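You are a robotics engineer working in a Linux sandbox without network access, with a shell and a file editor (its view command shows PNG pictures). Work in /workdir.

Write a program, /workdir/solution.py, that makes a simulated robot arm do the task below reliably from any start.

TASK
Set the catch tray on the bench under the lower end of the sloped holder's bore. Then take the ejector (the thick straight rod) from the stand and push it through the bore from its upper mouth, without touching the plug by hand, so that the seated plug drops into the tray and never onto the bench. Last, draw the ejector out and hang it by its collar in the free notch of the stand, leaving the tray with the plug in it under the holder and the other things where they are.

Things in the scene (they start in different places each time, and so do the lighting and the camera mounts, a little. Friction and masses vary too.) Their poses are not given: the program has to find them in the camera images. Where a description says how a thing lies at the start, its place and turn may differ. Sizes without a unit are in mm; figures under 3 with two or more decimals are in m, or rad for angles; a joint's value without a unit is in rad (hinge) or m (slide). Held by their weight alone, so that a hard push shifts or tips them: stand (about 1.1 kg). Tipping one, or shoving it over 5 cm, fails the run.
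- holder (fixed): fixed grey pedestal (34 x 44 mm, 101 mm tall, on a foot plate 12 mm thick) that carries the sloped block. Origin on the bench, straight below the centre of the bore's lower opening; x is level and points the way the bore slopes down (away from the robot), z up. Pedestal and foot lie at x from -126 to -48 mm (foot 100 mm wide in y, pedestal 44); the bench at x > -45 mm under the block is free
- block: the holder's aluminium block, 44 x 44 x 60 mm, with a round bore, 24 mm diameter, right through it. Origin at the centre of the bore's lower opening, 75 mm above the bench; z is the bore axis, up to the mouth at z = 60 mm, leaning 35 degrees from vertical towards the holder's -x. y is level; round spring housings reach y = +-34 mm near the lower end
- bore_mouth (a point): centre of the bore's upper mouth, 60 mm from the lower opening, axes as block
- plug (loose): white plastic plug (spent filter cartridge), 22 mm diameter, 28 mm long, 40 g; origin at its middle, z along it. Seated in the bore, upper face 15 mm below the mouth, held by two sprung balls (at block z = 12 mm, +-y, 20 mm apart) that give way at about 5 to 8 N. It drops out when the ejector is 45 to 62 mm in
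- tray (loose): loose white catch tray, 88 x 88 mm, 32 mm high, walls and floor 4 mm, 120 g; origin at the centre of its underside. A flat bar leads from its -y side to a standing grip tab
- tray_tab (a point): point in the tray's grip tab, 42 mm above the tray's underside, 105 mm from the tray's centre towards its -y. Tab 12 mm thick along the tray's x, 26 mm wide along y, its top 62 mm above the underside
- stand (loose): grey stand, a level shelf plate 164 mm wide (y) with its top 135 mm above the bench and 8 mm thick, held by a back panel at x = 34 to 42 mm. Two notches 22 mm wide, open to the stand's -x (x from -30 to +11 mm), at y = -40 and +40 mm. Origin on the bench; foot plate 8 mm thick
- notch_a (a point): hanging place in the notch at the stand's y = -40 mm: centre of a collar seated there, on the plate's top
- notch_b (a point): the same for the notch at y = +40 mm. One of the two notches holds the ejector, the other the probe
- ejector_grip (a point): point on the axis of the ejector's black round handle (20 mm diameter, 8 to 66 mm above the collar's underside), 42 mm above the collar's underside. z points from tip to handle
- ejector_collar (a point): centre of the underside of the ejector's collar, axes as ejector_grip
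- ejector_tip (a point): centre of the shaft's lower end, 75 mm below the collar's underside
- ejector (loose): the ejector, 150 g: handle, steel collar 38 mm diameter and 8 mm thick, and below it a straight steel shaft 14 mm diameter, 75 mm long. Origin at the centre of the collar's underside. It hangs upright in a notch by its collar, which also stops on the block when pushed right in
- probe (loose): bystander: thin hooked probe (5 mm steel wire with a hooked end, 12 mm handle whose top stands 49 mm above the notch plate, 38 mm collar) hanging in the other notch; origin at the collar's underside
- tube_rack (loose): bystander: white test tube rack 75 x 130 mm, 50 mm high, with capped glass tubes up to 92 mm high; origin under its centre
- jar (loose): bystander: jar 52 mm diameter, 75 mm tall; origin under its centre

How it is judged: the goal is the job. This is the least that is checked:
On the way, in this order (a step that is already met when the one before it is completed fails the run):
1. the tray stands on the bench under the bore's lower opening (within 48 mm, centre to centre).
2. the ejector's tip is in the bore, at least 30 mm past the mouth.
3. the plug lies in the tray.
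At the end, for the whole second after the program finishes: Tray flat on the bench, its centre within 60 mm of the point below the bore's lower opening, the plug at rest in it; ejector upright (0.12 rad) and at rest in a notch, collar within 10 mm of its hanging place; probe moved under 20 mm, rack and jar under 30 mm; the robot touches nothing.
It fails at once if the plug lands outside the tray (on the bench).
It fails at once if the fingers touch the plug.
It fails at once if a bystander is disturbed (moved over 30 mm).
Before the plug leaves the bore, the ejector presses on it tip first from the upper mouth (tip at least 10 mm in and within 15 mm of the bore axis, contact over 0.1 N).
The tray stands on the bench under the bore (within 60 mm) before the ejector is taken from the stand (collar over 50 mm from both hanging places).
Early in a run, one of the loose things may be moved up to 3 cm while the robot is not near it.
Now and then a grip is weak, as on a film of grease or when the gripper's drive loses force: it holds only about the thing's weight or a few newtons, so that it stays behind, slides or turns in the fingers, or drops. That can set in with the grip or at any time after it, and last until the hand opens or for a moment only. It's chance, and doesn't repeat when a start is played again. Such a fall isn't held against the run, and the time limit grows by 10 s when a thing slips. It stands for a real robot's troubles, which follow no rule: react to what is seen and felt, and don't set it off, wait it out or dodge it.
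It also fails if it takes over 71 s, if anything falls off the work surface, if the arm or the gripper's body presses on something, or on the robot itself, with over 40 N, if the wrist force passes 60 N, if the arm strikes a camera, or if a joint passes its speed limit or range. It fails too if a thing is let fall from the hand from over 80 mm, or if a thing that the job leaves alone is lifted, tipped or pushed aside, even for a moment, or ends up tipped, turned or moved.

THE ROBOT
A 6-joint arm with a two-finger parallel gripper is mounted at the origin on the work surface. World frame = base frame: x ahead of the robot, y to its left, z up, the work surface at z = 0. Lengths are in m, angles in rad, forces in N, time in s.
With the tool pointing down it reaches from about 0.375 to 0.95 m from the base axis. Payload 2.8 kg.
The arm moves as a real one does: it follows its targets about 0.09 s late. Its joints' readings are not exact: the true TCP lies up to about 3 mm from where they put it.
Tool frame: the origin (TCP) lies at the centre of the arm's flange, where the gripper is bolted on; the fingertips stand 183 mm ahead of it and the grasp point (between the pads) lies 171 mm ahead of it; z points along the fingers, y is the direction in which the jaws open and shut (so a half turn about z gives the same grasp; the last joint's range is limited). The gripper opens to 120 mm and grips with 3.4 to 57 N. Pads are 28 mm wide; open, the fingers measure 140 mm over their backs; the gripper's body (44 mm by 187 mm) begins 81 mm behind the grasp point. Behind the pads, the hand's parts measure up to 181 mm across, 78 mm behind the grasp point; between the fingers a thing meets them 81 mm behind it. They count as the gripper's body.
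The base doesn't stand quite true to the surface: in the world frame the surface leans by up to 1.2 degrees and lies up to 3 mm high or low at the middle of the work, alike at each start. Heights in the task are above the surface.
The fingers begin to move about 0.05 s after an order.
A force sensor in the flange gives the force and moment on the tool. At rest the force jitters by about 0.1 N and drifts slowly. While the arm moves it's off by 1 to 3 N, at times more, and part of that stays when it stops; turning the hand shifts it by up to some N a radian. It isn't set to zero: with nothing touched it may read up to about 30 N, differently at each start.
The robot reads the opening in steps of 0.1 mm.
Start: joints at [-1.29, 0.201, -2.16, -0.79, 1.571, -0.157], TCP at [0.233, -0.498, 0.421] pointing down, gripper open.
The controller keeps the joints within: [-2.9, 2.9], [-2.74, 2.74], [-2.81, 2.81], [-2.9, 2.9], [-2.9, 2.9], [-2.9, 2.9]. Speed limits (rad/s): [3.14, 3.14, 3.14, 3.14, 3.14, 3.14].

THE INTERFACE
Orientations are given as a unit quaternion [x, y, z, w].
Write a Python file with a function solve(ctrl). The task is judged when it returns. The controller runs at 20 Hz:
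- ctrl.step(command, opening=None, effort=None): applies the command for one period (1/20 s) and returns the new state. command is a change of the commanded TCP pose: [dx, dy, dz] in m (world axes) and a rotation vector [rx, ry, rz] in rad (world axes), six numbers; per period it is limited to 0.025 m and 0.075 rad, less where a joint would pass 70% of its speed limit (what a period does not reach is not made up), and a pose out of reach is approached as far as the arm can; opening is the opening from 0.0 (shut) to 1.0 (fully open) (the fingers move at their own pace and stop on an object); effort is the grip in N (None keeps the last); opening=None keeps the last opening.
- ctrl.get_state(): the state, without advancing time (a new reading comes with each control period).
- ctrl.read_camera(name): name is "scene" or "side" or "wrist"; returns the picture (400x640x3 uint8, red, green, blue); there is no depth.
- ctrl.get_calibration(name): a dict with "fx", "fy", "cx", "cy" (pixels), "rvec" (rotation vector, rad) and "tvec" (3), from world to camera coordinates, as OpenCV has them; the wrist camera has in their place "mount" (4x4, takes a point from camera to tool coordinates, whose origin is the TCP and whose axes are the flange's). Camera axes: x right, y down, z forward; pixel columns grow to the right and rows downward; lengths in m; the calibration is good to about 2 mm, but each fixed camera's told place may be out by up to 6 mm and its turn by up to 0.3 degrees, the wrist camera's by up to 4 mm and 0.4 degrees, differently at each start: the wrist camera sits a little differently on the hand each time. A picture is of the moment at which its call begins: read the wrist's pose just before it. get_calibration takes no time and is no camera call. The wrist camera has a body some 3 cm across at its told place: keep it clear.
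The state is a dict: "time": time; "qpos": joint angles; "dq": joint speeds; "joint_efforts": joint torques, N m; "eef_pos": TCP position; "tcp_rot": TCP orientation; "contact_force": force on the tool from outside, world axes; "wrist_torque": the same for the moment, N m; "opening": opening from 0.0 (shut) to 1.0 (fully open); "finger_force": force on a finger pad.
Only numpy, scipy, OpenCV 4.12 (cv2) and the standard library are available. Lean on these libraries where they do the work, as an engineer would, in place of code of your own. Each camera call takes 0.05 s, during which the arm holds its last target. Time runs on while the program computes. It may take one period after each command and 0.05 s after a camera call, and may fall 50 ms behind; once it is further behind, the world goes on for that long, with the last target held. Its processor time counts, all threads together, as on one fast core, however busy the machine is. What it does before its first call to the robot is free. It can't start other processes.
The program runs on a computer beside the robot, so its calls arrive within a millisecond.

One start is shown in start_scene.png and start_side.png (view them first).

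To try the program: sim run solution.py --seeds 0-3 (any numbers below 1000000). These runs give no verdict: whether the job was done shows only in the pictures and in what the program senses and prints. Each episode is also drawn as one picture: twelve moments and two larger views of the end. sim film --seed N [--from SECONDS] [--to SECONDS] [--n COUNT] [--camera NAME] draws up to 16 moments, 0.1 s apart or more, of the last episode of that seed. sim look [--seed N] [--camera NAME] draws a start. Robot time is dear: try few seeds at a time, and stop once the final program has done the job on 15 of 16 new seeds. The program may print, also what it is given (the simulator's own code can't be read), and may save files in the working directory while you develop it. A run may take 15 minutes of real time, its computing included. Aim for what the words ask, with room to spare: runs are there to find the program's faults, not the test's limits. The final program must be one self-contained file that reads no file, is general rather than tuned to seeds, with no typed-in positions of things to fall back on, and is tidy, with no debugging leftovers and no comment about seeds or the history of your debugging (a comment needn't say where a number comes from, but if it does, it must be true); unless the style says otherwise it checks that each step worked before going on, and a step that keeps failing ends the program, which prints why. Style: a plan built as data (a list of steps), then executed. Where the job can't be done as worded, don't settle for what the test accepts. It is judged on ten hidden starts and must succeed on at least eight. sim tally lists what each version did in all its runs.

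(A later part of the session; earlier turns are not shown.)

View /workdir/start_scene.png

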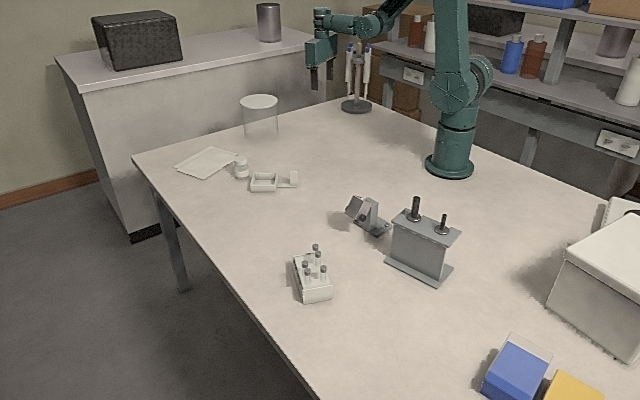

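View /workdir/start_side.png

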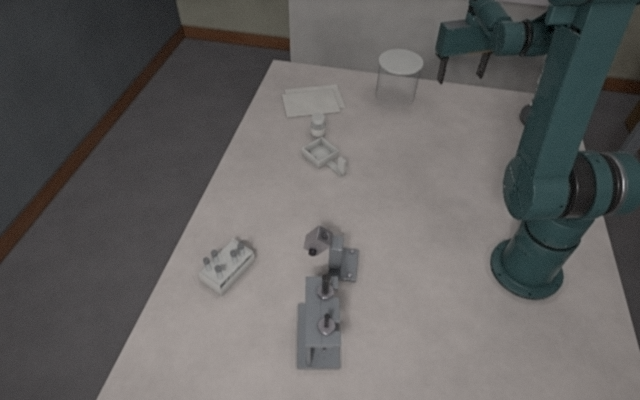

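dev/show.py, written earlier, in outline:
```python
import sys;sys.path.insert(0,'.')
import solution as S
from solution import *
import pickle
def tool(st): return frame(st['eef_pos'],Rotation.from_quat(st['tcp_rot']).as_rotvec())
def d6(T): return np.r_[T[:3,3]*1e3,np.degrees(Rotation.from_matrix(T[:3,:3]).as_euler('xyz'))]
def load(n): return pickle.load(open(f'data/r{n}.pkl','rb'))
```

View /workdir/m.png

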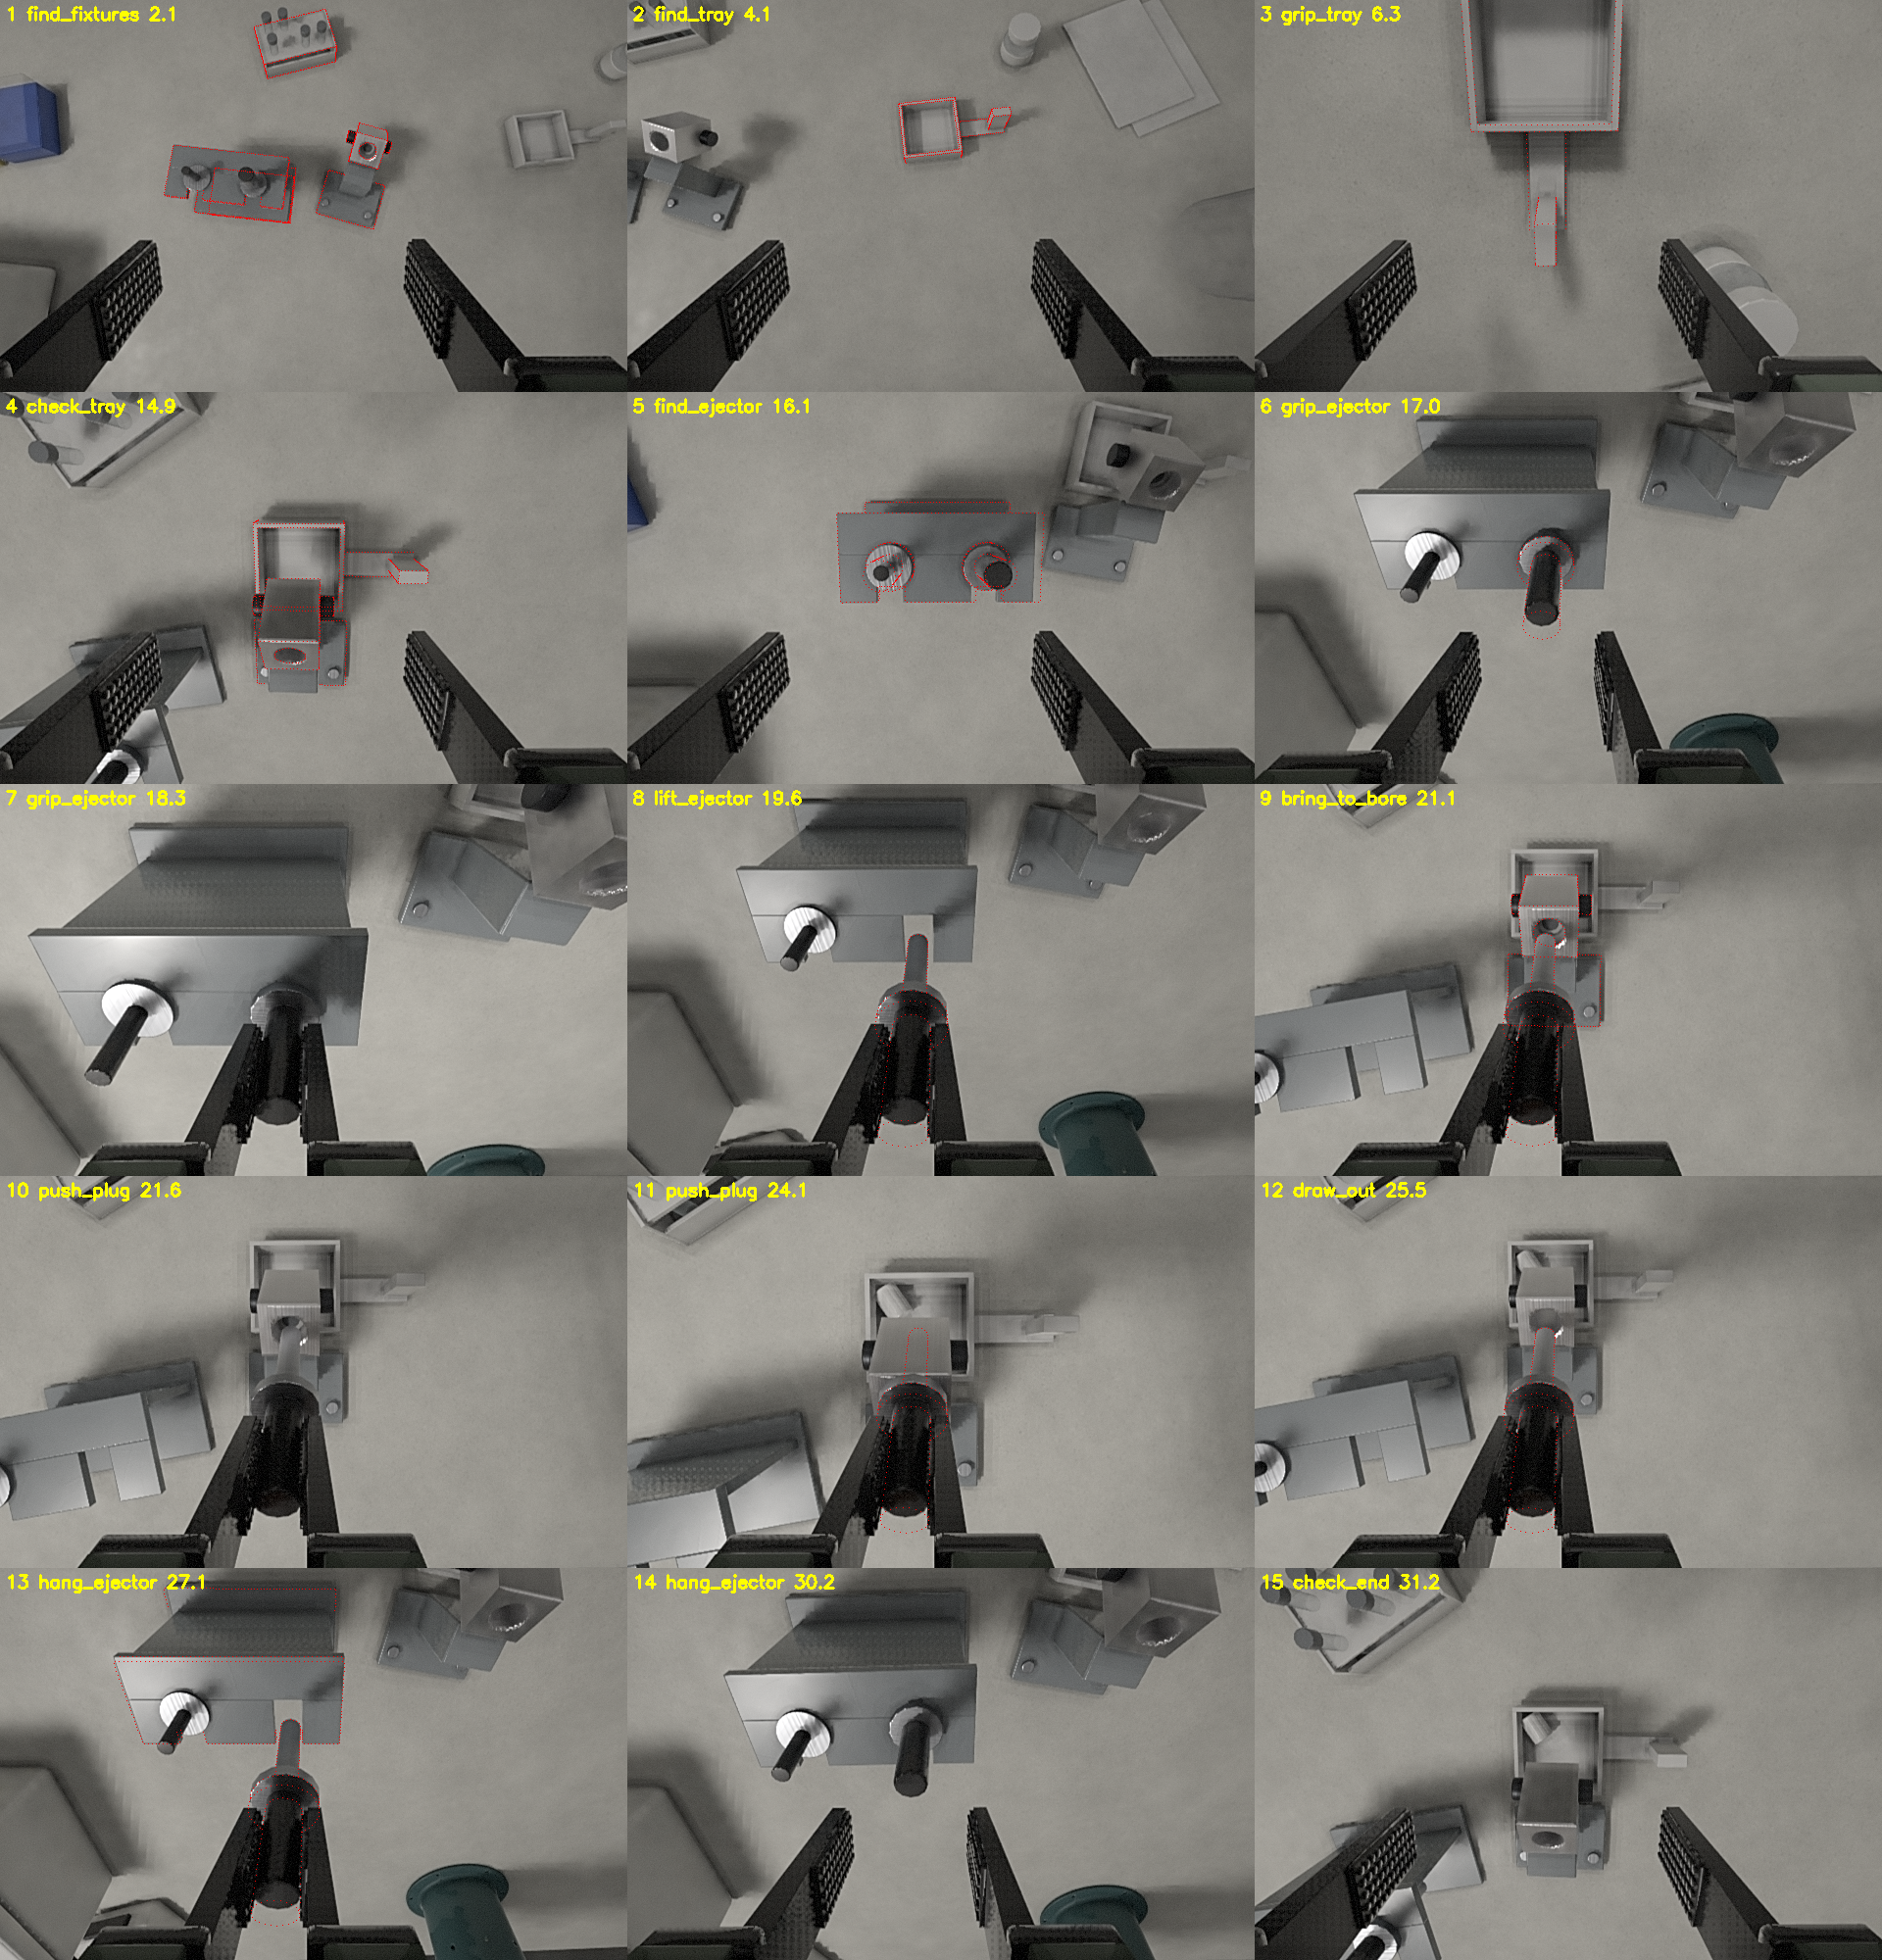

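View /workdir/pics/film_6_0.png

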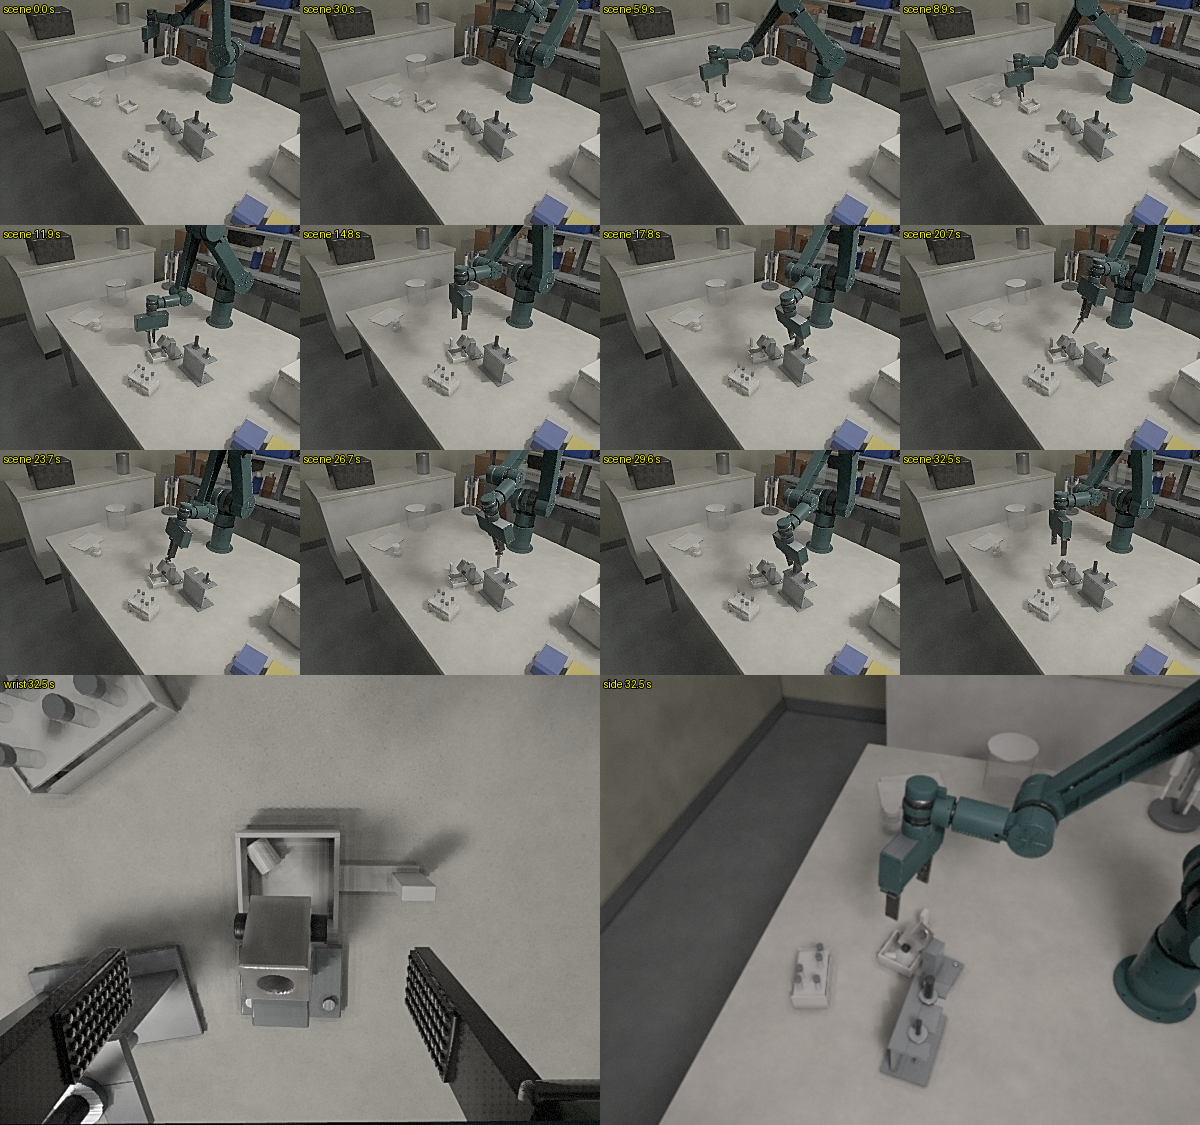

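```bash
cd /workdir; cat > dev/plot.py <<'E'
import sys;sys.path.insert(0,'dev')
from show import *
def plot(n,t0=0,t1=99):
    L=load(n);St=[s for s in L['states'] if t0<=s['time']<=t1];t=np.array([s['time'] for s in St])
    R=[tool(s)[:3,:3] for s in St]
    F=np.array([s['contact_force'] for s in St]);Mo=np.array([r.T@s['wrist_torque'] for r,s in zip(R,St)])
    rows=[('F world',F-F[0]),('M tool',Mo-Mo[0]),('gap',np.clip(np.array([[s['opening']*120] for s in St]),0,30)),('finger',np.array([[s['finger_force']] for s in St])),('z grasp',np.array([[(tool(s)@GRASP)[2,3]*1e3] for s in St]))]
    W,H=1800,220;im=np.full((H*len(rows),W,3),255,np.uint8);X=lambda a:(a-t[0])/(t[-1]-t[0])*(W-60)+50
    for k,(nm,Y) in enumerate(rows):
        lo,hi=Y.min(),Y.max()+1e-6
        for s in range(int(t[0])+1,int(t[-1])+1): cv2.line(im,(int(X(s)),k*H),(int(X(s)),k*H+H),(230,230,230));cv2.putText(im,str(s),(int(X(s)),k*H+H-2),0,.35,(0,0,0))
        for j in range(Y.shape[1]): cv2.polylines(im,[np.c_[X(t),k*H+H-12-(Y[:,j]-lo)/(hi-lo)*(H-30)].astype(np.int32)],False,[(0,0,255),(0,160,0),(255,0,0)][j],1,cv2.LINE_AA)
        cv2.putText(im,f'{nm} {lo:.2f}..{hi:.2f}',(2,k*H+14),0,.5,(0,0,0))
    for i,(a,m) in enumerate(L['marks']):
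        if t[0]<=a<=t[-1]: cv2.line(im,(int(X(a)),0),(int(X(a)),len(im)),(150,150,150));cv2.putText(im,m,(int(X(a)),H*2+30+i%3*14),0,.45,(0,0,0))
    cv2.imwrite('p.png',im)
if __name__=='__main__': plot(sys.argv[1],*map(float,sys.argv[2:]))
E
python3 dev/plot.py 0 6; cat > dev/t3.py <<'E'
import sys;sys.path.insert(0,'dev')
from show import *
L=load(0)
T=frame([.233,-.4978,.4201],Rotation.from_quat([0.8438,-0.5367,-0.0019,-0.0016]).as_rotvec());vt=[v[1]['time'] for v in L['views']]
for c,s in zip(L['cmds'],L['states']):
    T[:3,3]+=c[:3];T[:3,:3]=frame(rotvec=c[3:])[:3,:3]@T[:3,:3]
    if any(abs(s['time']-x)<.01 for x in vt): print(round(s['time'],2),((tool(s)-T)@GRASP)[:3,3]*1e3,rotvec_of(tool(s)@inv(T))*1e3,s['dq']*1e3,s['qpos'])
print(((GRASP@L['mount'])-L['cal']['wrist']['mount'])[:3,3]*1e3)
for i,nm,T0 in[(1,'STAND',(.496,.275,-.003,-6.4)),(5,'STAND',(.496,.275,-.003,-6.4)),(6,'STAND',(.496,.275,-.003,-6.4)),(7,'STAND',(.496,.275,-.003,-6.4)),(13,'STAND',(.496,.275,-.003,-6.4)),(14,'STAND',(.496,.275,-.003,-6.4))]+[(i,'HOLDER',(.574,.066,-.003,-16.5)) for i in (1,2,4,5,6,9,13,15)]:
    n,st,pic,cur=L['views'][i];v=View(pic,L['cal']['wrist'],tool(st)@GRASP@L['mount']);v.mask(hand_shape(st['opening']*120),tool(st))
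    T,q=v.fit(getattr(S,nm),frame(T0[:3],EZ*np.radians(T0[3])),[.01,.01,.01,.02,.02,.05],(5,4,3,3,2,2,1.5,1.5,1.5));print(i,nm,d6(T),round(q,2))
E
python3 dev/t3.py
```

View /workdir/p.png

```text
2.15 [-0.7 -1.3  2.3] [ 0.8 -6.8 -0.4] [  0.8  28.7   7.2 -17.2  -7.2   4.6] [ 0.3 -0.5 -2.4 -0.8  1.5  0.2]
4.12 [1.5 0.7 0.8] [-0.8 -2.4  1.5] [-9.7  4.9 -5.6  6.   3.1 -5.7] [-0.9 -0.3 -2.4 -0.8  1.9 -0.9]
6.27 [-0.1 -0.2 -1.4] [ 6.7  0.1 -1.5] [ 9.9  6.4 -9.1 17.4 -6.7 -0.1] [-0.7  0.8 -1.8 -1.   1.6 -2.3]
14.87 [-0.8 -1.   0.9] [-2.1 -1.7 -0.5] [ -2.3  20.5  15.  -11.    3.2   2.7] [-0.1  0.3 -2.1 -0.9  1.6  0.2]
16.08 [ 0.2  0.6 -0.2] [ 0.4 -3.6  2. ] [  1.8 -12.9   3.2  21.1   2.4   1.5] [ 0.4  0.2 -2.2 -0.9  1.5  0.5]
16.98 [0.7 0.4 2.9] [-2.6 -9.9  2.1] [ -0.5  11.9   3.4   5.7  10.1 -10. ] [ 0.2  0.3 -1.9 -0.3  1.7  0.3]
18.33 [ 1.3 -0.3  1. ] [-0.6 -5.3  0.4] [-0.4 -0.6  1.3 -3.8 -1.7 -1.1] [ 0.2  0.4 -2.  -0.5  1.7  0.3]
19.58 [ 0.1 -0.7 -0.2] [-1.6 -2.8  0.5] [-0.6 -2.4 -3.6 10.6 -2.8 -0.3] [ 0.2  0.2 -1.9 -0.2  1.7  0.3]
21.13 [1.9 0.5 4. ] [ 0.9 -8.1  0.7] [ -1.9  24.7   3.9 -35.7 -11.2  -3.2] [ 0.1  0.2 -2.5 -1.3  1.5  0.3]
21.58 [ 0.6 -1.2  1.2] [-4.2 -6.3  0.9] [ 3.8 -0.2  4.9 31.4 12.4  7.7] [ 0.1  0.2 -2.5 -1.3  1.5  0.3]
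24.13 [ 0.9 -0.7  1.1] [-2.  -4.2 -0.2] [ 1.  -6.3  1.7 -5.4  1.8 -2. ] [ 0.   0.5 -2.4 -1.5  1.5  0.3]
25.48 [ 1.7 -1.2  1.9] [-1.1 -6.4 -0.9] [10.  -3.8 -1.2  5.6  0.4  1.8] [ 0.1  0.1 -2.5 -1.3  1.5  0.3]
27.13 [-0.3 -0.2  0.7] [-2.6 -4.7  1.6] [-11.    9.6  12.6  -1.4  -2.7   0.2] [ 0.2  0.3 -1.8 -0.1  1.7  0.3]
30.23 [-0.4 -0.8 -0.6] [-1.7 -3.6  0.2] [-1.4  8.5  2.  38.3 -1.4 -0.3] [ 0.2  0.3 -1.9 -0.3  1.7  0.3]
31.18 [2.7 1.7 5.5] [-2.3 -9.9  2.1] [ -8.9  14.  -20.4 -34.7  -2.4  -8.8] [-0.1  0.3 -2.1 -0.9  1.6  0.2]
[ 0.1 -2.1  2.5]
1 STAND [491.8 272.6   1.7  -1.3   1.8  -6.5] 0.81
5 STAND [502.  273.8  -3.7  -0.9  -2.4  -6.4] 0.79
6 STAND [496.8 271.3  -2.5  -2.2  -0.4  -5.8] 0.8
7 STAND [496.6 273.3  -2.4  -1.5  -0.1  -5.9] 0.82
13 STAND [496.8 271.1  -2.2  -2.2  -0.3  -5.8] 0.72
14 STAND [498.8 272.1  -3.3  -1.7  -1.5  -4.5] 0.66
1 HOLDER [570.1  65.6   2.9  -1.5   1.  -16.4] 0.8
2 HOLDER [573.2  67.7  -4.6  -0.4   1.  -16.5] 0.77
4 HOLDER [573.8  66.2  -3.7  -0.7  -0.2 -17.1] 0.76
5 HOLDER [571.7  69.2   0.6   0.2   0.6 -18.1] 0.67
6 HOLDER [572.4  64.9  -2.9  -0.7   0.1 -16.7] 0.75
9 HOLDER [574.4  66.1  -2.5  -0.1  -0.  -17.1] 0.74
13 HOLDER [573.7  66.7  -2.2   0.2   0.  -17.5] 0.79
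15 HOLDER [573.5  66.3  -4.1  -0.7  -0.1 -17.2] 0.76
```

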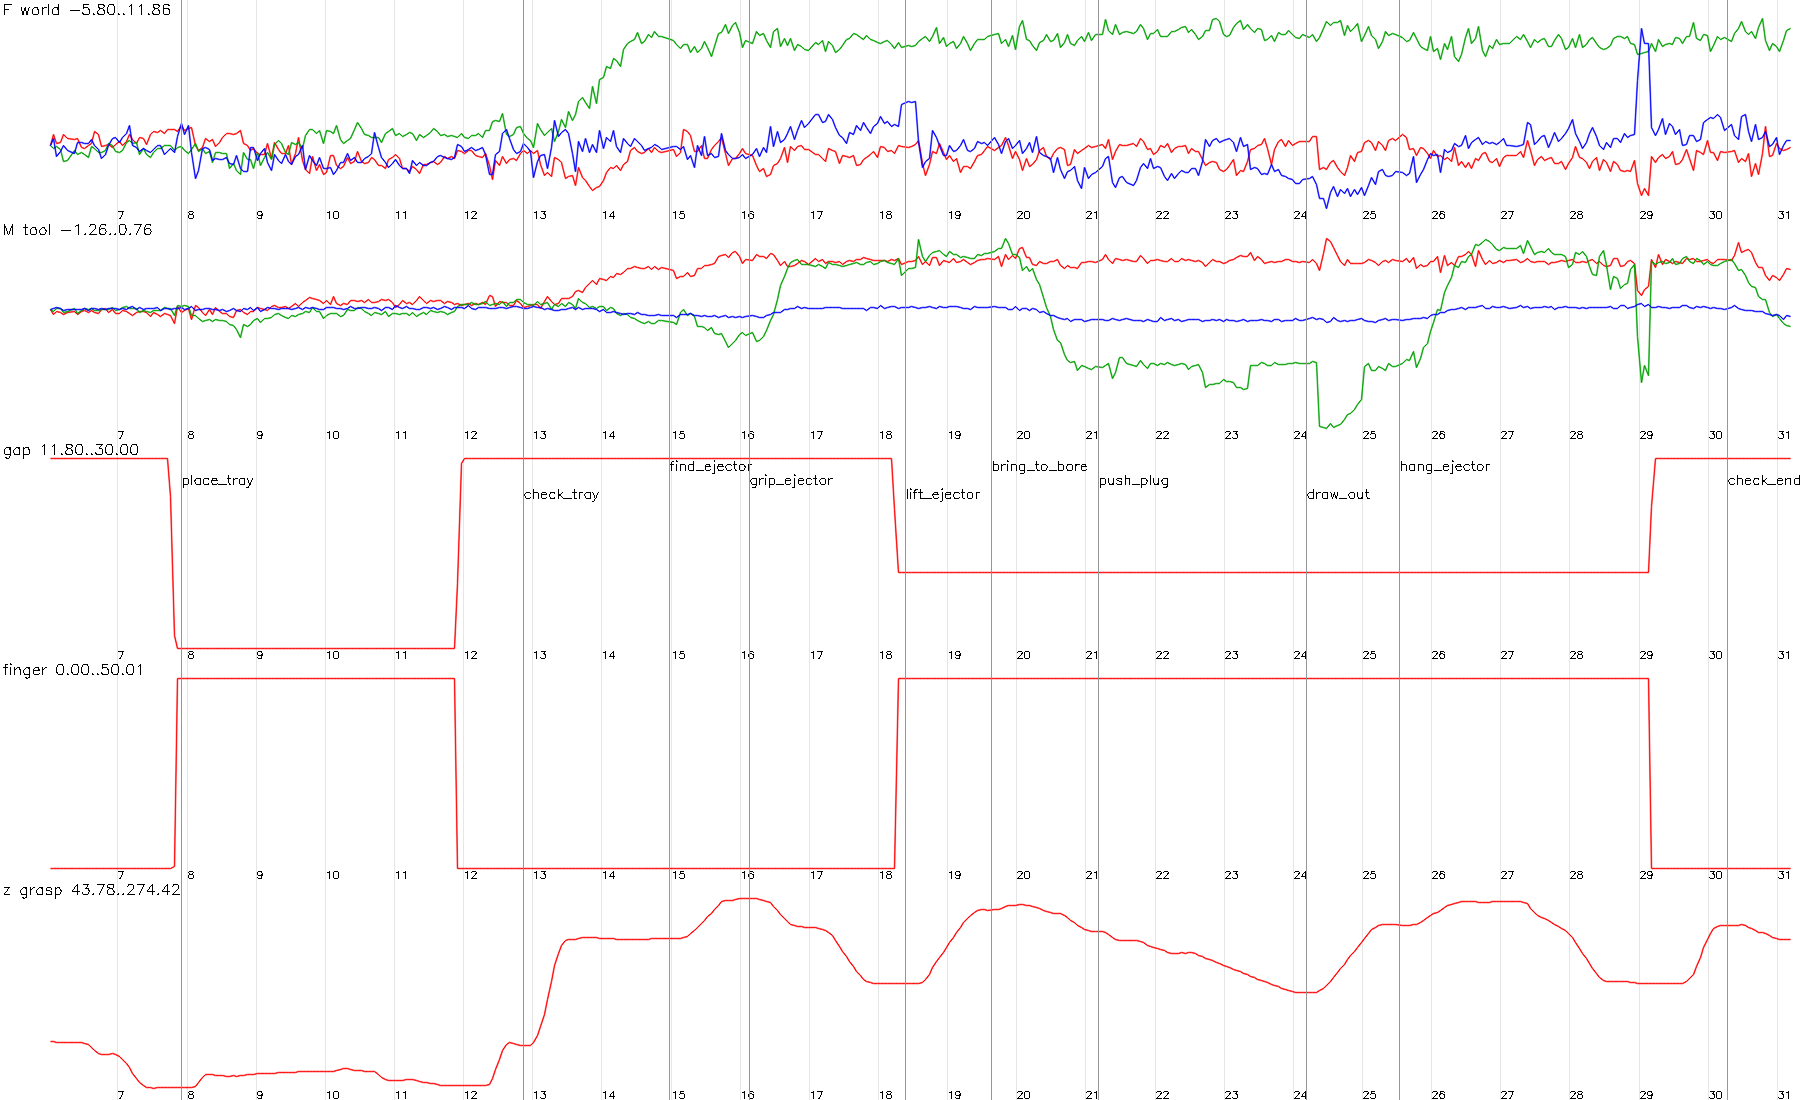

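```bash
cd /workdir; cat > dev/t4.py <<'E'
import sys;sys.path.insert(0,'dev')
from show import *
np.set_printoptions(precision=2)
for St in [load(0)['states']]+[[x[2] for x in pickle.load(open(f'data/s{i}.pkl','rb'))[2]] for i in range(4)]:
    R=np.array([tool(s)[:3,:3] for s in St]);F=np.array([s['contact_force'] for s in St])
    Ft=np.einsum('nji,nj->ni',R,F)
    A=np.concatenate([R,np.tile([[0],[0],[1.]],(len(R),1,1))],2).reshape(-1,4);x=np.linalg.lstsq(A,F.ravel(),rcond=None)[0]
    print('world',F.std(0),'tool',Ft.std(0),np.ptp(Ft,axis=0),'fit',x,(F.ravel()-A@x).reshape(-1,3).std(0))
St=load(0)['states']
for s in St:
    if 11.2<s['time']<12 or 28.6<s['time']<29.3 or 22.4<s['time']<23.5: print(round(s['time'],2),(tool(s)@GRASP)[:3,3]*1e3,s['contact_force'],round(s['opening']*120,1))
E
python3 dev/t4.py
```

```text
world [1.35 4.4  1.84] tool [6.38 6.   1.87] [20.53 18.52 14.55] fit [ -0.2   -8.43   0.57 -23.52] [4.49 1.67 1.8 ]
world [1.62 1.3  0.95] tool [3.05 1.19 0.96] [14.07  5.3   5.36] fit [ -4.86 -11.97  13.37 -10.9 ] [2.07 1.68 0.93]
world [1.09 1.53 1.12] tool [4.18 1.28 1.27] [16.93  6.34  6.78] fit [  9.27   8.17 -15.41 -22.08] [2.41 0.78 0.95]
world [0.69 0.86 0.86] tool [4.44 0.69 1.74] [18.43  3.4   7.98] fit [  2.38   3.82  -7.53 -27.58] [1.19 0.85 0.85]
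world [1.32 0.78 0.88] tool [2.29 4.49 2.75] [12.27 18.32 12.42] fit [ -9.36   6.05 -12.15 -14.26] [1.96 3.81 2.37]
11.22 [558.54 -39.47  53.95] [ -0.22   3.72 -25.98] 11.8
11.27 [558.84 -39.43  53.75] [  0.18   3.6  -24.79] 11.8
11.32 [558.4  -39.46  52.73] [ -0.04   2.96 -25.26] 11.8
11.37 [558.12 -39.33  51.65] [ -0.43   3.53 -25.02] 11.8
11.42 [558.44 -39.39  50.96] [  0.38   3.24 -25.24] 11.8
11.47 [558.78 -39.55  50.4 ] [  0.35   3.47 -25.31] 11.8
11.52 [558.8  -39.47  49.6 ] [  0.61   3.73 -24.96] 11.8
11.57 [558.66 -39.47  48.72] [  0.66   4.08 -24.87] 11.8
11.62 [558.6  -39.47  47.91] [  0.37   3.77 -24.44] 11.8
11.67 [558.56 -39.43  47.16] [  0.58   3.48 -24.32] 11.8
11.72 [558.45 -39.45  46.54] [  1.11   3.51 -24.53] 11.8
11.77 [558.38 -39.42  46.26] [  0.96   3.36 -24.64] 11.8
11.82 [558.47 -39.41  46.33] [  1.16   3.45 -24.74] 11.8
11.87 [558.59 -39.47  46.44] [  0.91   3.31 -24.49] 11.8
11.92 [558.79 -39.42  46.61] [  1.72   3.22 -23.31] 17.9
11.97 [558.92 -39.43  46.72] [  1.57   3.67 -23.47] 29.5
22.43 [493.26  90.67 207.56] [  2.11  13.57 -25.93] 19.1
22.48 [493.37  90.75 207.71] [  1.41  13.04 -25.94] 19.1
22.53 [494.12  90.8  207.73] [  1.89  13.26 -25.56] 19.1
22.58 [495.17  90.5  206.76] [  1.56  12.79 -25.57] 19.1
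22.63 [496.19  90.01 204.97] [  1.62  12.36 -26.17] 19.1
22.68 [497.14  89.77 202.99] [  0.88  12.65 -24.89] 19.1
22.73 [498.45  89.41 201.53] [  0.27  13.22 -22.89] 19.1
22.78 [499.53  89.08 199.81] [  0.59  13.25 -23.52] 19.1
22.83 [500.57  88.71 198.04] [  0.7   14.25 -22.99] 19.1
22.88 [501.66  88.41 196.36] [  0.61  14.3  -22.8 ] 19.1
22.93 [502.74  88.06 194.67] [ -0.11  14.07 -23.12] 19.1
22.98 [503.82  87.72 193.  ] [ -0.27  12.87 -22.94] 19.1
23.03 [504.89  87.37 191.31] [ -0.05  12.6  -22.83] 19.1
23.08 [505.94  87.04 189.63] [  0.29  12.72 -22.73] 19.1
23.13 [507.01  86.7  187.95] [  0.83  13.47 -23.11] 19.1
23.18 [508.07  86.37 186.28] [ -0.67  13.89 -24.01] 19.1
23.23 [509.14  86.03 184.61] [ -0.21  14.12 -22.65] 19.1
23.28 [510.21  85.69 182.93] [ -0.23  13.3  -23.52] 19.1
23.33 [511.27  85.35 181.27] [  0.65  13.75 -23.36] 19.1
23.38 [512.32  84.96 179.51] [  1.74  13.37 -25.68] 19.1
23.43 [513.28  84.29 177.58] [  1.84  13.07 -25.45] 19.1
23.48 [514.37  83.99 175.97] [  2.16  13.42 -25.6 ] 19.1
28.63 [497.2  234.81 173.55] [  0.69  12.43 -22.81] 19.1
28.68 [497.35 234.7  173.51] [  0.38  12.61 -22.79] 19.1
28.73 [497.46 234.73 173.53] [ -0.21  12.65 -23.18] 19.1
28.78 [497.94 234.75 173.6 ] [ -0.29  12.45 -22.33] 19.1
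28.83 [498.32 234.89 173.25] [ -0.13  12.62 -22.71] 19.1
28.88 [498.2  234.85 172.32] [ -0.29  12.   -22.53] 19.1
28.93 [498.12 234.71 171.35] [  0.79  11.89 -22.38] 19.1
28.98 [498.4  234.86 171.19] [ -1.42  10.94 -17.36] 19.1
29.03 [499.06 235.08 171.08] [ -2.49  11.06 -12.5 ] 19.1
29.08 [499.45 235.09 171.08] [ -1.87  11.17 -13.97] 19.1
29.13 [499.46 235.09 171.08] [ -2.48  11.29 -13.95] 19.1
29.18 [499.62 234.57 170.6 ] [  1.14  12.02 -21.74] 25.3
29.23 [499.2  234.21 170.24] [  0.56  11.22 -22.49] 36.8
29.28 [499.7  234.74 170.82] [  1.02  12.37 -21.9 ] 48.6
```

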